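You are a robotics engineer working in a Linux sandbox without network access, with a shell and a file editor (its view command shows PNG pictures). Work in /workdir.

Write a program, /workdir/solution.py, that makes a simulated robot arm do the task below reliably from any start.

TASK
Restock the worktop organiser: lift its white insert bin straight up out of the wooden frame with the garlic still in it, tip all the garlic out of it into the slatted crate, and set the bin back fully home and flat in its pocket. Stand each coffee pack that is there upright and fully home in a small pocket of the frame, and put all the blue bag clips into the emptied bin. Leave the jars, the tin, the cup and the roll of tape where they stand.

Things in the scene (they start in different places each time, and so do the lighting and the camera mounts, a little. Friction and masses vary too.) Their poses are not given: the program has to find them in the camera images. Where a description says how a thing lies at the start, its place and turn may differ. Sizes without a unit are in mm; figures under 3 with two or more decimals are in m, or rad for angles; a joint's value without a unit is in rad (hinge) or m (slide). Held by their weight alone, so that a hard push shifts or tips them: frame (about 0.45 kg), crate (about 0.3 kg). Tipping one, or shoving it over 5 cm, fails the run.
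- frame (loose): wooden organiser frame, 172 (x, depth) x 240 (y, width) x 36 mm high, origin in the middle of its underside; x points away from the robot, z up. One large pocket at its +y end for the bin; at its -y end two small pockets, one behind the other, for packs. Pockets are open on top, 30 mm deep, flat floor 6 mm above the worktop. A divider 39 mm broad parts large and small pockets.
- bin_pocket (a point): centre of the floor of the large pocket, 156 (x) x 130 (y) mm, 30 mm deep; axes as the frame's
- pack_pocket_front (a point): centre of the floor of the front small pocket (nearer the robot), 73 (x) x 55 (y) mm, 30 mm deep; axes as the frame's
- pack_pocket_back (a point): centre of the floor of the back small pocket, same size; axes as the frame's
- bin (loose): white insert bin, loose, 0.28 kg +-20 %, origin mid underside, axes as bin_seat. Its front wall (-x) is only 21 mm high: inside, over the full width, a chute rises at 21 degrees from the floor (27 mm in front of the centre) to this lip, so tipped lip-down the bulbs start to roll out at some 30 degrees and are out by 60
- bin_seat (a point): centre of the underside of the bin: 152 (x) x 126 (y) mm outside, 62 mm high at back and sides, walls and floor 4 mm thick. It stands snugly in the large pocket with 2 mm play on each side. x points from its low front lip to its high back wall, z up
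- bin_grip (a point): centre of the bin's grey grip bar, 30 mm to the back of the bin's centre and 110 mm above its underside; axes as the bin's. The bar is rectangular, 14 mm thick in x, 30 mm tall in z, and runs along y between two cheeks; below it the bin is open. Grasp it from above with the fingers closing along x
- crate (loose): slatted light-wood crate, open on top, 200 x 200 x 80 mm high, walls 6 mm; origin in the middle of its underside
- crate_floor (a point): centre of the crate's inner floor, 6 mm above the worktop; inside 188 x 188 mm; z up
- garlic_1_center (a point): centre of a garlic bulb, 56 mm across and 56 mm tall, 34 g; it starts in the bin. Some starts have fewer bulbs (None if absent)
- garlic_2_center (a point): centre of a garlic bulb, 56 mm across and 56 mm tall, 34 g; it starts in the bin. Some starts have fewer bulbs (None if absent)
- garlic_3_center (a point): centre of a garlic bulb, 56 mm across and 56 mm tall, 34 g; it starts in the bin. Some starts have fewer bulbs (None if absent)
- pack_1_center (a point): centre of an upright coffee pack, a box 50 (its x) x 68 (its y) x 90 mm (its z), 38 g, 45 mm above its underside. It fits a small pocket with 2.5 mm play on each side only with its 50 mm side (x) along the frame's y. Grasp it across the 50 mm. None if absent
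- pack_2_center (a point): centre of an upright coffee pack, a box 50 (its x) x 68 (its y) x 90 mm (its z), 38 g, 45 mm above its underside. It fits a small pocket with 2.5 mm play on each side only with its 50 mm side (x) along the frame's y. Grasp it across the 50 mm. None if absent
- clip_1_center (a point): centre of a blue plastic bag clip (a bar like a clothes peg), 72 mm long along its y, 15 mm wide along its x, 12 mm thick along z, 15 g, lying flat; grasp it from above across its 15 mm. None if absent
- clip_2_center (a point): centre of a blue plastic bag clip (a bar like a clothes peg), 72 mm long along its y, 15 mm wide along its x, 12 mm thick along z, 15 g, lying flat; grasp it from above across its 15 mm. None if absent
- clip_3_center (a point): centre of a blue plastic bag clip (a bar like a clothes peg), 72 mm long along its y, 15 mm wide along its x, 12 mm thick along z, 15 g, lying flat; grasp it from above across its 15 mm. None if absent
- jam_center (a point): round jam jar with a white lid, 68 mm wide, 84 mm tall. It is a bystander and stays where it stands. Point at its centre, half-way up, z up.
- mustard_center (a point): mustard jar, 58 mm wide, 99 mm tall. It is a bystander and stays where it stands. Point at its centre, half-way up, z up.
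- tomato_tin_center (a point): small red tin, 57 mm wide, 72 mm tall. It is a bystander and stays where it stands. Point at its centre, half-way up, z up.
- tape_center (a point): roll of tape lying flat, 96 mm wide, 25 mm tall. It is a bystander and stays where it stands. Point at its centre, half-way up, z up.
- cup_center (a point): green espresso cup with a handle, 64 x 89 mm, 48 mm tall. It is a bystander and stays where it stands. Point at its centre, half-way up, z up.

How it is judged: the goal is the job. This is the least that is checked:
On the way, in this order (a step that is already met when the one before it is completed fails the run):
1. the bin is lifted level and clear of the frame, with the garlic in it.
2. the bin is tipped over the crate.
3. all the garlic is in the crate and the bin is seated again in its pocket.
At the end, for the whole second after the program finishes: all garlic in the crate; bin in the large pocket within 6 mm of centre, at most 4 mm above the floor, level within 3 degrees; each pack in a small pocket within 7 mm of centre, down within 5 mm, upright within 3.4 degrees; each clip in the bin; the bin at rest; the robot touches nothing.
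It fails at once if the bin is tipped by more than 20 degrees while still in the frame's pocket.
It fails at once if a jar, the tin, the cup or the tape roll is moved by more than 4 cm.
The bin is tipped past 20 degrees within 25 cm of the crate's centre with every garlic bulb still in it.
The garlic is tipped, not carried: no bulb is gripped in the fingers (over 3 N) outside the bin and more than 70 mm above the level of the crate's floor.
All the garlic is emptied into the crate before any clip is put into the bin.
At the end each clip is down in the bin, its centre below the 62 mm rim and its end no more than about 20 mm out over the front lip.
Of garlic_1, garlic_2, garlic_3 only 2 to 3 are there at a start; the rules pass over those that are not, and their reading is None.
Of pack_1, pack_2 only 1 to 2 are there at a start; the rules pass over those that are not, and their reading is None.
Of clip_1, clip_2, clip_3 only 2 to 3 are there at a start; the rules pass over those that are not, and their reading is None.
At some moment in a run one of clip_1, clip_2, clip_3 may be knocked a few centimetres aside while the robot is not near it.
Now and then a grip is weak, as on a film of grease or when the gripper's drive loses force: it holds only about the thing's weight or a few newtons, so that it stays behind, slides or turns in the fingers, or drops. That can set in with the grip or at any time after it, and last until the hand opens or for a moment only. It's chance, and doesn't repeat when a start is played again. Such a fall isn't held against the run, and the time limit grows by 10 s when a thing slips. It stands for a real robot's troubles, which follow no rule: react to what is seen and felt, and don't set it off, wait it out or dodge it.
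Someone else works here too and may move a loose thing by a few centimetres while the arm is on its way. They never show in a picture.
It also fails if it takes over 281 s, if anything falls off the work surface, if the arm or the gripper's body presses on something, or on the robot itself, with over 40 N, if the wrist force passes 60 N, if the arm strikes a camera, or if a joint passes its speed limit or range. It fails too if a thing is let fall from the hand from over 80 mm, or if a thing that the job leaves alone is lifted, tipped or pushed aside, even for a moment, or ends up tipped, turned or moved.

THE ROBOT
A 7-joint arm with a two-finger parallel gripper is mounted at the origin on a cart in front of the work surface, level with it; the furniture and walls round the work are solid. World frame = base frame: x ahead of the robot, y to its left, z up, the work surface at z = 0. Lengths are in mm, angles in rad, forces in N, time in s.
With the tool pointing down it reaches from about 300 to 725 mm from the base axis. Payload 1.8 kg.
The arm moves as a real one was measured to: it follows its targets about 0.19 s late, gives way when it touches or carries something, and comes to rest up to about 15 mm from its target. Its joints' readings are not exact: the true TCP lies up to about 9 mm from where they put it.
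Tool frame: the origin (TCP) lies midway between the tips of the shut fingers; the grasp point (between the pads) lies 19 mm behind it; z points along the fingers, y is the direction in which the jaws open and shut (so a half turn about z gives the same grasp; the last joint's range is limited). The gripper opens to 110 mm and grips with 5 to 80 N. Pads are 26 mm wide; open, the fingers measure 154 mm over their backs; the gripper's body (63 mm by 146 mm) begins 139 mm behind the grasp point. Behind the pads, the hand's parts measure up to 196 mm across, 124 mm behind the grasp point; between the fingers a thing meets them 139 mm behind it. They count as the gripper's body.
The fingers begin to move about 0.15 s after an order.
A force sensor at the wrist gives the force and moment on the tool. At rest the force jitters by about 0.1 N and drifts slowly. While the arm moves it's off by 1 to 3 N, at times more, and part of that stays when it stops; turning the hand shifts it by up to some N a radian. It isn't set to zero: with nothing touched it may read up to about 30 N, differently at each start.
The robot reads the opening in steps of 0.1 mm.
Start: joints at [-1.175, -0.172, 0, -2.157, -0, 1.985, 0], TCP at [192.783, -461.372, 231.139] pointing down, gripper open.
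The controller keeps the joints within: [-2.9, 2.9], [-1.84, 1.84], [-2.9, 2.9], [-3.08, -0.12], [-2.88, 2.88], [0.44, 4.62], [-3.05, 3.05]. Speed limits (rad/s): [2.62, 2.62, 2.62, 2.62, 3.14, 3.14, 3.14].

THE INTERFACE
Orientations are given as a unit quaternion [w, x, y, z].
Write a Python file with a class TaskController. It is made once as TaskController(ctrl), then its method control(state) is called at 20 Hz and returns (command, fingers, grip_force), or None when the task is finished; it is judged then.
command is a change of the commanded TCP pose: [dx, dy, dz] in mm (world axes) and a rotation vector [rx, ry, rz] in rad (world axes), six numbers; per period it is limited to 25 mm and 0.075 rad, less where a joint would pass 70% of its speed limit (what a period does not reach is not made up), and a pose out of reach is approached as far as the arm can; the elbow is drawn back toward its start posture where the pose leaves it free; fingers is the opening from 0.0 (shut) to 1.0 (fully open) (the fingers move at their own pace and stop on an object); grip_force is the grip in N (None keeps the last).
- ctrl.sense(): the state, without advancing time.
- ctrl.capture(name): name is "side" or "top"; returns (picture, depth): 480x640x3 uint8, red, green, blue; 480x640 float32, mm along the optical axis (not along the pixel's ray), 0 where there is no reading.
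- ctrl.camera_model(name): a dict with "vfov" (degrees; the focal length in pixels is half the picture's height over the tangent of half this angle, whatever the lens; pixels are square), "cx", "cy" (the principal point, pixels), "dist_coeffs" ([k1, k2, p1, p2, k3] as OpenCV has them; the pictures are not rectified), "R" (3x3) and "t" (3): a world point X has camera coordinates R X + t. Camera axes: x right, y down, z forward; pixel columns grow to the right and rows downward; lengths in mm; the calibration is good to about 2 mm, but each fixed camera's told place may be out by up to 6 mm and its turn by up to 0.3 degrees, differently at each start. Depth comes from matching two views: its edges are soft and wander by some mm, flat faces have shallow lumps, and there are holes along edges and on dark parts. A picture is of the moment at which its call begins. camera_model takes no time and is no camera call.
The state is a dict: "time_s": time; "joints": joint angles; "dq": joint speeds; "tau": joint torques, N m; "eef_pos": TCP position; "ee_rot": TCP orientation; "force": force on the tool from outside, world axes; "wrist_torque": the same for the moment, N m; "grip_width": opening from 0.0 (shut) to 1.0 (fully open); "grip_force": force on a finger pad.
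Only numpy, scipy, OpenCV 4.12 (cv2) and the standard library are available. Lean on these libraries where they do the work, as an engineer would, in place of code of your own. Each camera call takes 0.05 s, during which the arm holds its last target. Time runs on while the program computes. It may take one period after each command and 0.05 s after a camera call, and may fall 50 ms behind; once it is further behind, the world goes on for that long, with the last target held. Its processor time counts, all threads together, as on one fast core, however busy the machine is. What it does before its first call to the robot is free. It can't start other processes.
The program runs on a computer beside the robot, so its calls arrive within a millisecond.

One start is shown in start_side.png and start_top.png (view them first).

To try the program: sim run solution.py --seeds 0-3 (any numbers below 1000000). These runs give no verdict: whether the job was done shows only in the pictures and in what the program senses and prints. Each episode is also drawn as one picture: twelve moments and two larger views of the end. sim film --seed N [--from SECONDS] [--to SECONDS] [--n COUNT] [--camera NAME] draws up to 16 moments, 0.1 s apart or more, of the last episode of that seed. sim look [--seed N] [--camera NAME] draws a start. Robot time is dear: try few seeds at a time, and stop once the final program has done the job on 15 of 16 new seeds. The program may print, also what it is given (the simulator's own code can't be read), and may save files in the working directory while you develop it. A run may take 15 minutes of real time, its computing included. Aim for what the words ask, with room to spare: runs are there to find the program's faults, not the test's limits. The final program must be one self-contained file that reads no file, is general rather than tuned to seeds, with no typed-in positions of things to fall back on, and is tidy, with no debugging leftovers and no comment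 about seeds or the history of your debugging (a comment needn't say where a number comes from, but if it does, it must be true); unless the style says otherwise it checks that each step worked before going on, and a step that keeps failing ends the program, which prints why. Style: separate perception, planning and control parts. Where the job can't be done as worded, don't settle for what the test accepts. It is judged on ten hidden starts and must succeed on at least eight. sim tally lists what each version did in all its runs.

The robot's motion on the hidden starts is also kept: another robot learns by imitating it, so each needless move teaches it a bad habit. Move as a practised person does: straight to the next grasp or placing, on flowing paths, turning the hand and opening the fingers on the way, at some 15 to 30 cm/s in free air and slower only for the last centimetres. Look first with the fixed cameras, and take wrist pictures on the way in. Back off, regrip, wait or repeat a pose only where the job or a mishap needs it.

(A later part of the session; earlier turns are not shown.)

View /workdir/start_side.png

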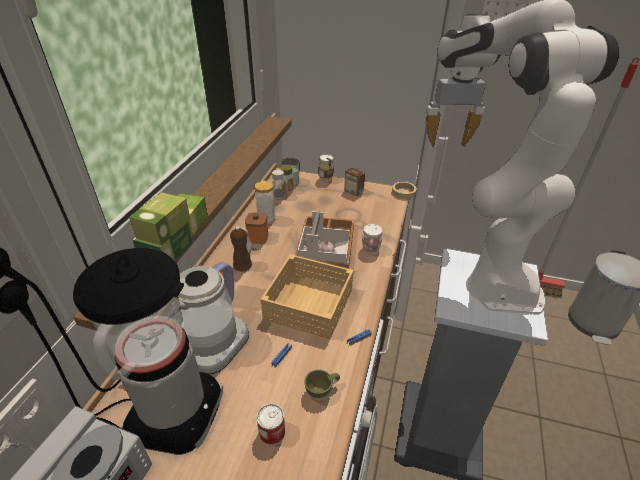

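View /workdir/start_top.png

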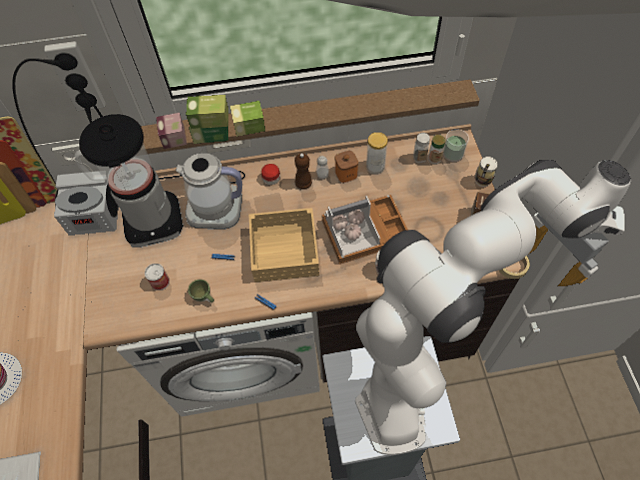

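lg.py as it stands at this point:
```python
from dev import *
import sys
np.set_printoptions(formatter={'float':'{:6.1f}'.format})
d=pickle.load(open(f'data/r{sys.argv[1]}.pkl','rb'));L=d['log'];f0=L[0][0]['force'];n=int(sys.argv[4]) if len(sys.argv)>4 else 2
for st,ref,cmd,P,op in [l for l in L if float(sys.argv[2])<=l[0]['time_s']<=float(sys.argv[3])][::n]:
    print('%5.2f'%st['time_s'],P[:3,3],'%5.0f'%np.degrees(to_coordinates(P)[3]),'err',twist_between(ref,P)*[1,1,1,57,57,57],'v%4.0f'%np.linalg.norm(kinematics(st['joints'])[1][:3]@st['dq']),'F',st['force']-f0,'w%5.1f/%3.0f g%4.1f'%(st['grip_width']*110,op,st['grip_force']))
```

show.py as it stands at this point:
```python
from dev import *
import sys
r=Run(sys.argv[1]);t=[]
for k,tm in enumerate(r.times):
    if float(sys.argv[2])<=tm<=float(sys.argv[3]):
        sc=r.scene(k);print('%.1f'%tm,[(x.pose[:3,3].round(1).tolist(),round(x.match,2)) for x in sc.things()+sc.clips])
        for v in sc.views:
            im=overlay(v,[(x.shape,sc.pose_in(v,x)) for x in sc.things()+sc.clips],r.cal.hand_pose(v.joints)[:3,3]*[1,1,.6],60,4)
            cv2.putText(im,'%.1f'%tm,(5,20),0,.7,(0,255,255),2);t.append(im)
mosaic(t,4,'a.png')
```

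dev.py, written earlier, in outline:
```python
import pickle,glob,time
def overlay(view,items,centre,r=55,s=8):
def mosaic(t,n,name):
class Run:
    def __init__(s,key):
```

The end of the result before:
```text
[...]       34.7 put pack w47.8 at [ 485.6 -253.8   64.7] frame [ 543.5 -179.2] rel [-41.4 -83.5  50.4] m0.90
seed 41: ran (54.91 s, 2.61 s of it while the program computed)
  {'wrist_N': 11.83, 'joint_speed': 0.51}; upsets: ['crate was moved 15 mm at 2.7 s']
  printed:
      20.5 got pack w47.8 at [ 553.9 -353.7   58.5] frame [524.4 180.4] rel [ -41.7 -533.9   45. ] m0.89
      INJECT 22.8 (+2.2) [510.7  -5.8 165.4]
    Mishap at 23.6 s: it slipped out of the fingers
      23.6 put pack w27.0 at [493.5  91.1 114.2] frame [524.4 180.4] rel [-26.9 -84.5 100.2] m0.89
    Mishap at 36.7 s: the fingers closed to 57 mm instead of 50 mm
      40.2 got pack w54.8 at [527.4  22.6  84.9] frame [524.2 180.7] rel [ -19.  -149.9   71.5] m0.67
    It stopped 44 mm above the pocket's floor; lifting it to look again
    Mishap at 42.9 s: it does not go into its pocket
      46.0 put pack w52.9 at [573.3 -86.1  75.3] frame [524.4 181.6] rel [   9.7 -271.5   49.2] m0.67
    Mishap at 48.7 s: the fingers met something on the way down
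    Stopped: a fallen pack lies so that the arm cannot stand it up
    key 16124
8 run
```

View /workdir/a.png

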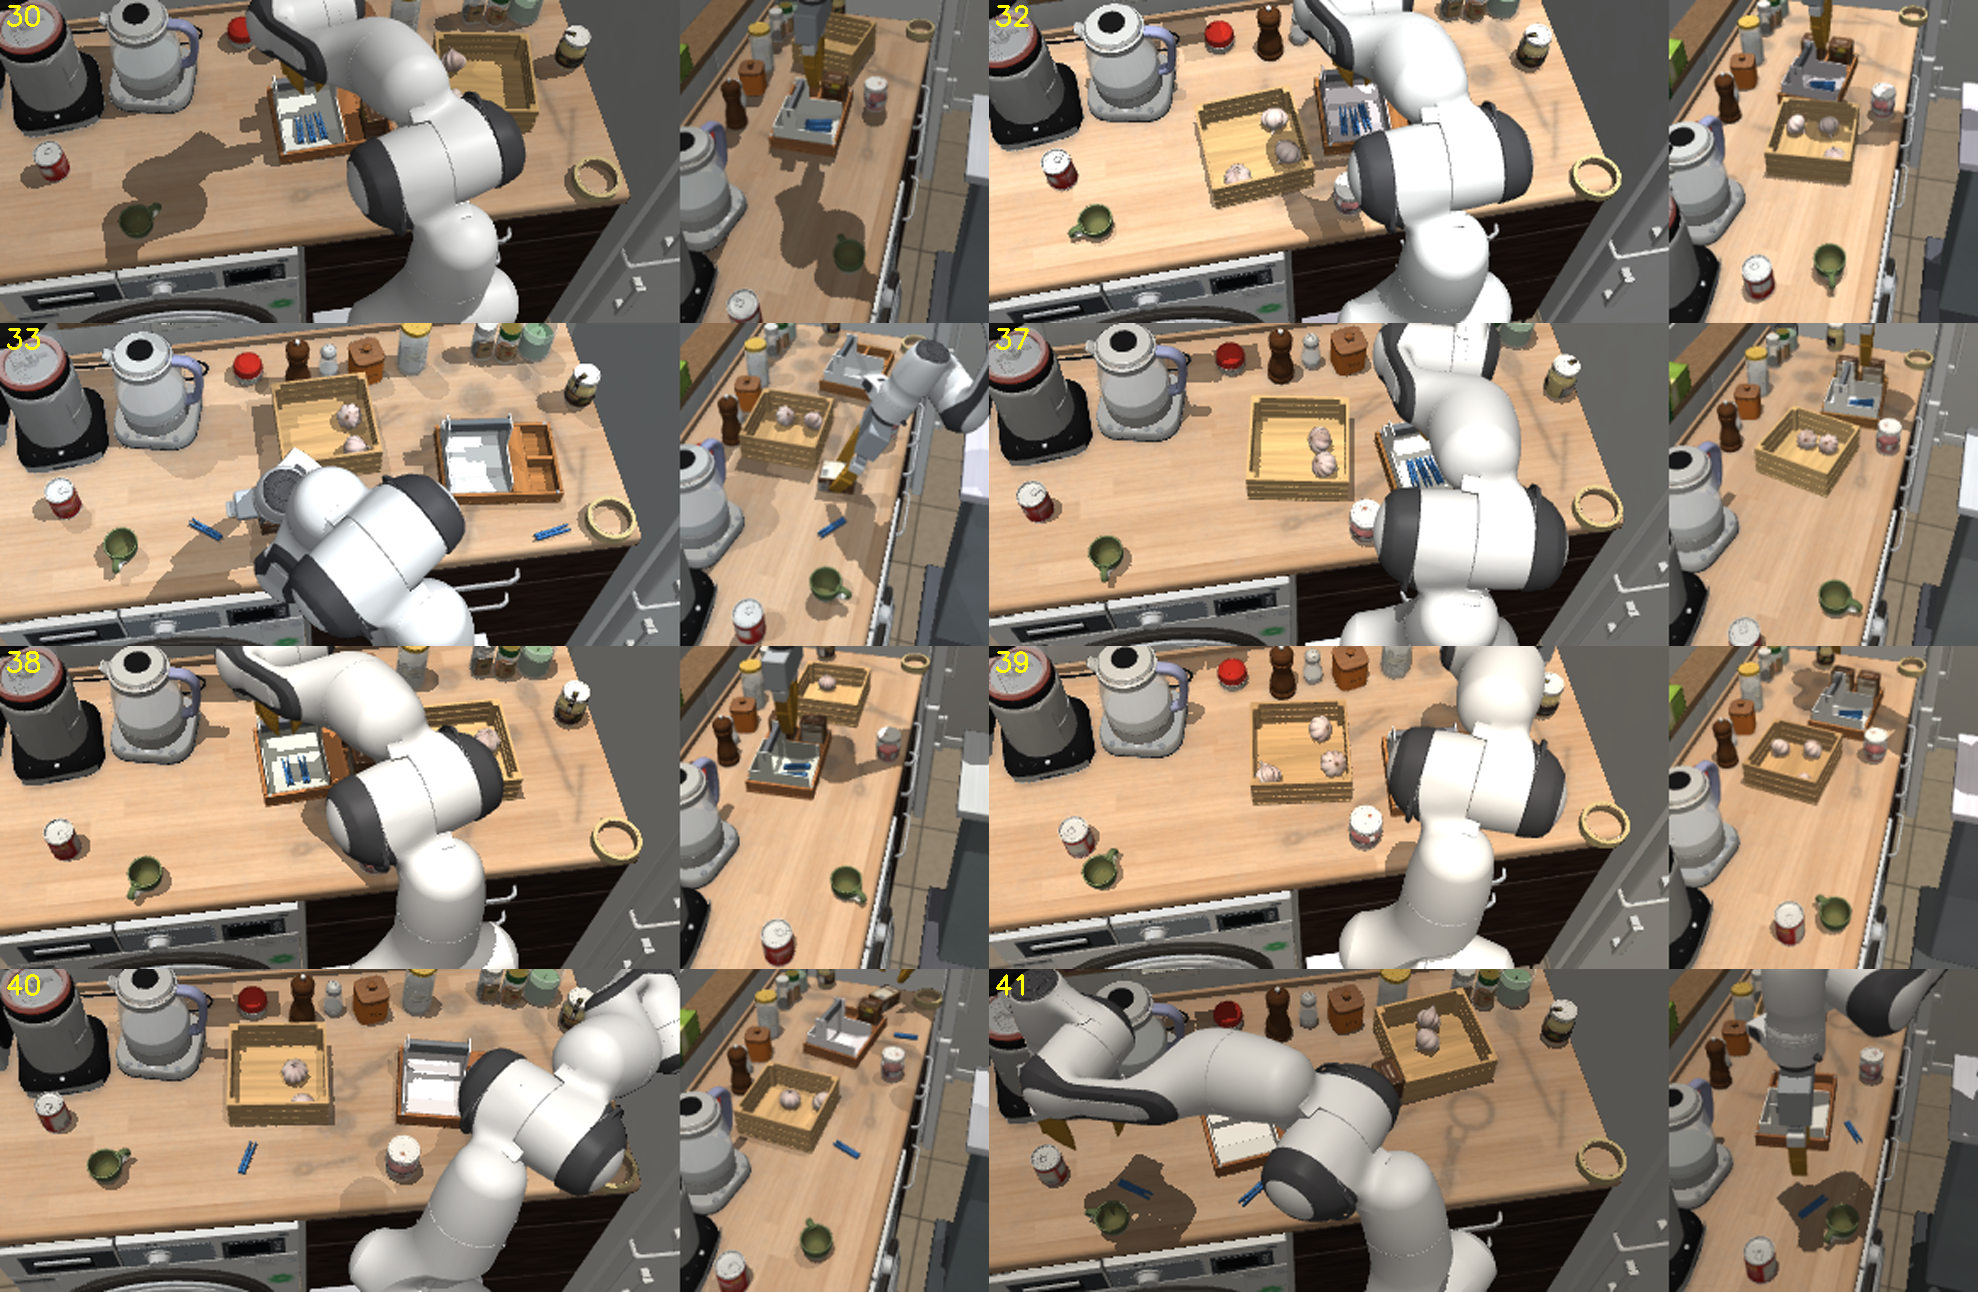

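```bash
cd /workdir && python lg.py 16379 24 27.2 3; python show.py 16124 25 47 | cut -c1-220
```

View /workdir/a.png

```text
24.02 [ 505.4  115.2  222.4]   -59 err [   3.1   -0.6    1.5    0.2    0.3   -0.8] v  58 F [   0.7   -0.9    0.1] w 50.0/ 92 g 0.0
24.18 [ 502.2  120.2  211.1]   -55 err [   7.5   -2.3    1.4    0.5    0.6   -1.8] v 110 F [   0.6   -1.1    0.1] w 75.9/ 92 g 0.0
24.32 [ 495.4  130.5  196.0]   -49 err [  11.1   -1.2    1.5    0.6    1.0   -2.6] v 147 F [   0.4   -0.1   -0.4] w 91.3/ 92 g 0.0
24.52 [ 483.0  146.6  174.7]   -39 err [  16.8   -1.2    7.0    1.3    2.4   -4.8] v 163 F [   0.7    0.4   -1.1] w 92.0/ 92 g 0.0
24.73 [ 467.6  156.3  156.0]   -31 err [  12.3   -1.2    4.2    0.5    2.3   -3.1] v  94 F [   0.1   -1.0   -0.7] w 92.0/ 92 g 0.0
24.88 [ 460.8  169.5  142.7]   -23 err [  16.4    2.3    6.9    0.4    1.2   -2.5] v 192 F [  -0.1    0.3   -0.3] w 92.0/ 92 g 0.0
25.02 [ 445.9  184.5  126.3]   -16 err [  12.4    7.7    6.2    0.6    0.6   -2.1] v 169 F [  -1.2    0.2   -1.9] w 92.0/ 92 g 0.0
25.18 [ 433.6  196.8  115.8]   -10 err [  10.0   11.4   10.1    1.5    0.3   -1.8] v 123 F [  -2.1   -0.9   -2.0] w 92.0/ 92 g 0.0
25.43 [ 424.0  194.8  108.9]    -6 err [  12.8   -1.7   23.8    1.0    1.7   -6.1] v  69 F [  -1.8   -0.9   -1.5] w 92.0/ 92 g 0.0
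25.57 [ 421.4  191.0  106.7]    -5 err [  13.9   -8.8   33.2    0.3    2.4   -7.7] v  23 F [  -1.2   -0.5   -1.5] w 92.0/ 92 g 0.0
25.73 [ 421.3  190.0  105.6]    -4 err [  13.5  -11.2   43.5    0.0    1.9   -7.5] v  18 F [  -1.3   -0.6   -0.5] w 92.0/ 92 g 0.0
25.88 [ 423.7  190.1  100.3]    -2 err [  11.7  -11.9   48.5   -0.3    0.8   -6.7] v  63 F [  -0.6   -0.3    0.2] w 92.0/ 92 g 0.0
26.02 [ 429.0  190.6   87.7]    -1 err [  10.0  -12.6   45.0   -0.5   -0.2   -5.8] v 120 F [  -1.8   -0.9   -0.7] w 92.0/ 92 g 0.0
26.18 [ 437.2  194.0   69.5]    -1 err [   9.9  -10.4   35.3   -0.4   -0.4   -5.2] v 140 F [  -0.5   -0.3   -1.6] w 92.0/ 92 g 0.0
26.32 [ 444.6  198.5   53.1]    -1 err [   9.5   -7.1   27.1   -0.2    0.4   -4.9] v 105 F [  -0.9   -0.6   -1.1] w 92.0/ 92 g 0.0
26.48 [ 451.1  201.5   42.5]    -1 err [  10.4   -5.0   22.3    0.0    1.0   -4.7] v  67 F [  -0.6   -0.4   -1.8] w 92.0/ 92 g 0.0
26.62 [ 454.7  203.8   36.3]    -1 err [  11.3   -3.2   18.8    0.2    1.3   -4.6] v  35 F [  -0.9   -0.5   -1.3] w 92.0/ 92 g 0.0
26.77 [ 455.1  205.4   33.1]    -1 err [  11.3   -1.6   16.2    0.2    1.3   -4.5] v  20 F [  -0.9   -1.1   -1.0] w 92.0/ 92 g 0.0
26.93 [ 454.4  207.6   32.2]    -1 err [  10.6    0.6   15.2    0.2    1.2   -4.3] v  15 F [  -1.1   -1.0   -0.9] w 92.0/ 92 g 0.0
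27.07 [ 454.1  209.2   32.4]    -0 err [  -0.0    0.4    0.1    0.0   -0.0    0.0] v   7 F [  -1.1   -0.4   -0.8] w 92.0/ 92 g 0.0
25.7 [([524.4, 180.5, 0.0], 0.73), ([518.2, 227.6, 6.0], 0.0), ([599.6, -105.4, -0.0], 0.62), ([524.9, 28.0, 68.8], 0.0), ([378.7, 217.0, 6.0], 1), ([420.4, 449.7, 6.0], 1)]
27.3 [([524.4, 180.6, 0.0], 0.82), ([518.1, 227.5, 6.0], 0.0), ([599.5, -105.4, -0.0], 0.73), ([524.9, 28.0, 68.8], 0.67), ([378.6, 217.5, 6.0], 1), ([419.8, 449.3, 6.0], 1)]
28.3 [([524.3, 180.6, 0.0], 0.83), ([518.0, 227.4, 6.0], 0.0), ([599.5, -105.4, -0.0], 0.78), ([524.9, 28.0, 68.8], 0.48), ([378.7, 215.7, 6.0], 1), ([419.6, 449.3, 6.0], 1)]
31.8 [([524.3, 180.5, 0.0], 0.83), ([518.0, 227.6, 6.0], 0.0), ([599.4, -105.4, -0.0], 0.6), ([524.8, 27.1, 69.1], 0.73), ([378.6, 217.0, 6.0], 1), ([419.6, 449.3, 6.0], 1)]
32.8 [([524.2, 180.5, 0.0], 0.82), ([518.0, 227.6, 6.0], 0.0), ([599.4, -105.3, -0.0], 0.67), ([524.6, 27.0, 69.6], 0.0), ([378.6, 216.9, 6.0], 1), ([419.9, 449.7, 6.0], 1)]
34.5 [([524.2, 180.5, 0.0], 0.82), ([518.0, 227.6, 6.0], 0.0), ([599.4, -105.4, -0.0], 0.62), ([524.6, 27.0, 69.5], 0.73), ([378.6, 216.9, 6.0], 1), ([419.6, 449.2, 6.0], 1)]
35.3 [([524.2, 180.5, 0.0], 0.82), ([518.0, 227.6, 6.0], 0.0), ([599.4, -105.4, -0.0], 0.52), ([524.6, 27.1, 69.4], 0.71), ([378.6, 216.9, 6.0], 1), ([419.9, 449.7, 6.0], 1)]
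37.8 [([524.2, 180.6, 0.0], 0.81), ([518.0, 227.8, 6.0], 0.0), ([598.5, -101.7, -0.0], 0.45), ([525.2, 29.6, 71.6], 0.0), ([378.6, 217.0, 6.0], 1), ([419.6, 449.4, 6.0], 1)]
38.8 [([524.2, 180.7, 0.0], 0.81), ([518.0, 227.8, 6.0], 0.0), ([598.4, -101.3, -0.0], 0.48), ([525.2, 29.5, 71.5], 0.67), ([378.6, 217.0, 6.0], 1), ([419.6, 449.5, 6.0], 1)]
41.5 [([524.3, 181.0, 0.0], 0.75), ([518.1, 228.4, 6.0], 0.0), ([598.4, -101.3, -0.0], 0.31), ([494.2, 91.6, 98.9], 0.67), ([378.6, 217.0, 6.0], 1), ([419.9, 449.9, 6.0], 1)]
44.0 [([524.3, 181.6, 0.0], 0.71), ([518.1, 228.8, 6.0], 0.0), ([598.4, -101.3, -0.0], 0.2), ([488.9, 90.4, 133.5], 0.67), ([378.6, 217.0, 6.0], 1), ([419.6, 449.5, 6.0], 1)]
44.7 [([524.3, 181.7, 0.0], 0.78), ([518.1, 228.8, 6.0], 0.0), ([598.4, -101.3, -0.0], 0.2), ([510.4, 43.8, 143.7], 0.67), ([378.6, 217.0, 6.0], 1), ([419.6, 449.5, 6.0], 1)]
45.5 [([524.4, 181.6, 0.0], 0.83), ([518.1, 228.8, 6.0], 0.0), ([598.4, -101.3, -0.0], 0.23), ([570.7, -75.7, 89.6], 0.67), ([378.6, 217.0, 6.0], 1), ([419.6, 449.5, 6.0], 1)]
```

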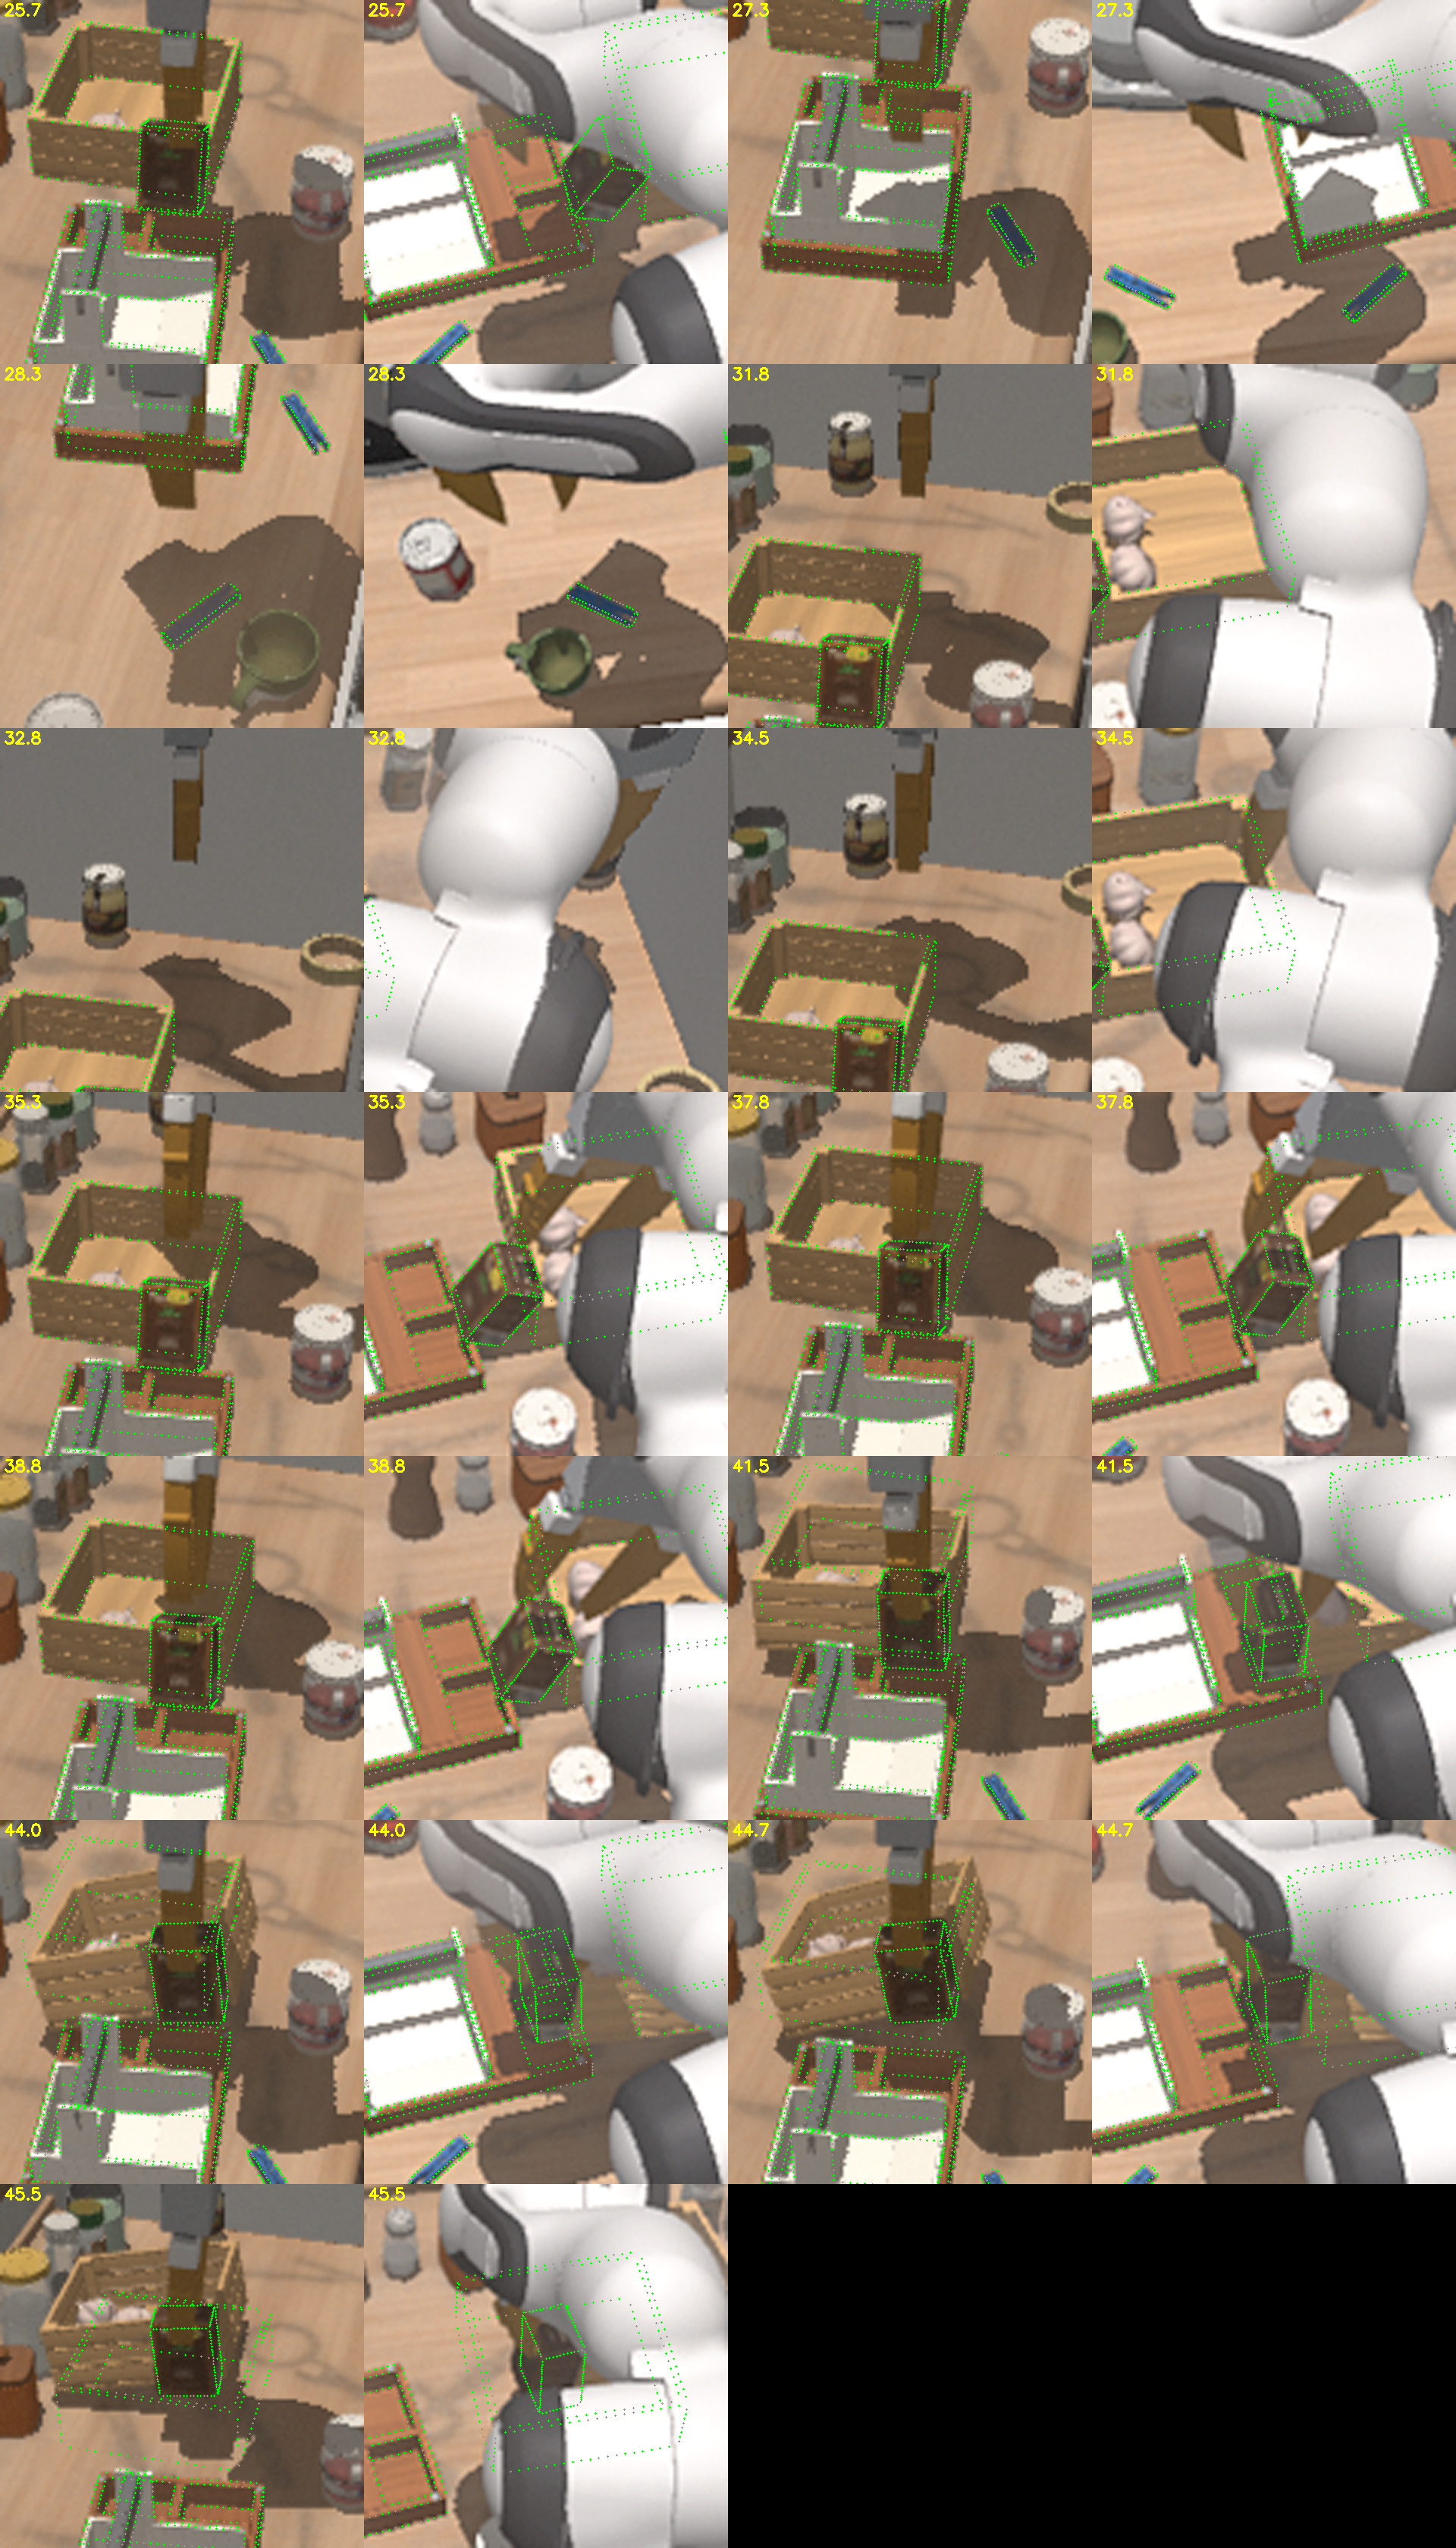

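```bash
cd /workdir && python - <<'E'
from dev import *
d=pickle.load(open('data/r16379.pkl','rb'))
for l in [l for l in d['log'] if 23.5<l[0]['time_s']<27][::4]: print('%.2f'%l[0]['time_s'],l[0]['joints'],l[0]['dq'],twist_between(l[1],l[2]))
E
```

```text
23.68 [ 0.25 -0.12 -0.03 -2.1  -0.02  2.    1.3 ] [ 0.  0.  0.  0. -0. -0. -0.] [-0.66 -6.34  7.53 -0.04 -0.02 -0.  ]
23.88 [ 0.25 -0.12 -0.03 -2.1  -0.03  2.    1.3 ] [ 0.   -0.01  0.06 -0.03 -0.08  0.01  0.  ] [-3.66 -0.13 -3.73 -0.06 -0.06  0.08]
24.07 [ 0.25 -0.13 -0.   -2.14 -0.06  2.04  1.29] [ 0.03 -0.1   0.19 -0.32 -0.3   0.34 -0.06] [ -9.42   5.35 -12.07  -0.1   -0.1    0.15]
24.27 [ 0.27 -0.16  0.04 -2.23 -0.15  2.13  1.28] [ 0.14 -0.23  0.26 -0.61 -0.52  0.61 -0.03] [-10.34   7.46 -13.02  -0.09  -0.12   0.18]
24.52 [ 0.31 -0.23  0.11 -2.42 -0.3   2.32  1.28] [ 0.1  -0.34  0.26 -0.83 -0.61  0.82  0.  ] [-7.74  6.98 -8.08 -0.06 -0.12  0.15]
24.77 [ 0.31 -0.31  0.16 -2.6  -0.46  2.51  1.29] [-0.06 -0.31  0.25 -0.82 -1.02  1.09  0.3 ] [-11.07  12.41 -10.48  -0.04  -0.15   0.16]
24.98 [ 0.26 -0.37  0.25 -2.77 -0.7   2.74  1.42] [-0.55 -0.26  0.62 -0.78 -1.46  1.17  0.86] [-10.23  11.86  -7.71  -0.02  -0.14   0.15]
25.18 [ 0.05 -0.42  0.44 -2.89 -1.06  2.99  1.66] [-1.52 -0.32  1.27 -0.29 -2.01  1.23  1.59] [-9.11 10.18 -5.    0.   -0.11  0.13]
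25.48 [-0.24 -0.5   0.69 -2.88 -1.58  3.14  2.13] [-0.21 -0.04  0.22  0.12 -1.17 -0.    1.11] [ 1.61  1.97  8.44  0.   -0.03  0.01]
25.68 [-0.22 -0.48  0.67 -2.86 -1.82  3.12  2.34] [ 0.41  0.21 -0.32  0.09 -0.93 -0.32  0.79] [ 5.35  1.71  9.18 -0.   -0.01 -0.01]
25.88 [-0.11 -0.42  0.59 -2.84 -1.98  3.03  2.48] [ 0.6   0.46 -0.45  0.07 -0.83 -0.56  0.69] [10.97  5.3  -4.42 -0.   -0.02  0.01]
26.07 [ 0.   -0.3   0.51 -2.82 -2.15  2.9   2.62] [ 0.46  0.73 -0.37  0.18 -0.77 -0.63  0.63] [14.31  7.57 -8.48  0.   -0.02  0.02]
26.27 [ 0.07 -0.16  0.44 -2.78 -2.25  2.82  2.69] [ 0.22  0.57 -0.28  0.25 -0.3  -0.23  0.17] [11.32  8.19 -5.18  0.01 -0.02  0.02]
26.48 [ 0.1  -0.08  0.4  -2.73 -2.29  2.79  2.72] [ 0.16  0.3  -0.2   0.16 -0.15 -0.1   0.08] [ 6.36  8.36 -0.34  0.01 -0.02  0.02]
26.68 [ 0.14 -0.04  0.36 -2.71 -2.31  2.78  2.73] [ 0.15  0.11 -0.14  0.05 -0.06 -0.05  0.05] [ 0.98  7.81  1.26  0.01 -0.03  0.02]
26.88 [ 0.17 -0.03  0.34 -2.71 -2.32  2.77  2.74] [ 0.16  0.02 -0.11  0.   -0.02 -0.04  0.04] [-1.38  6.94  0.85  0.   -0.03  0.02]
```

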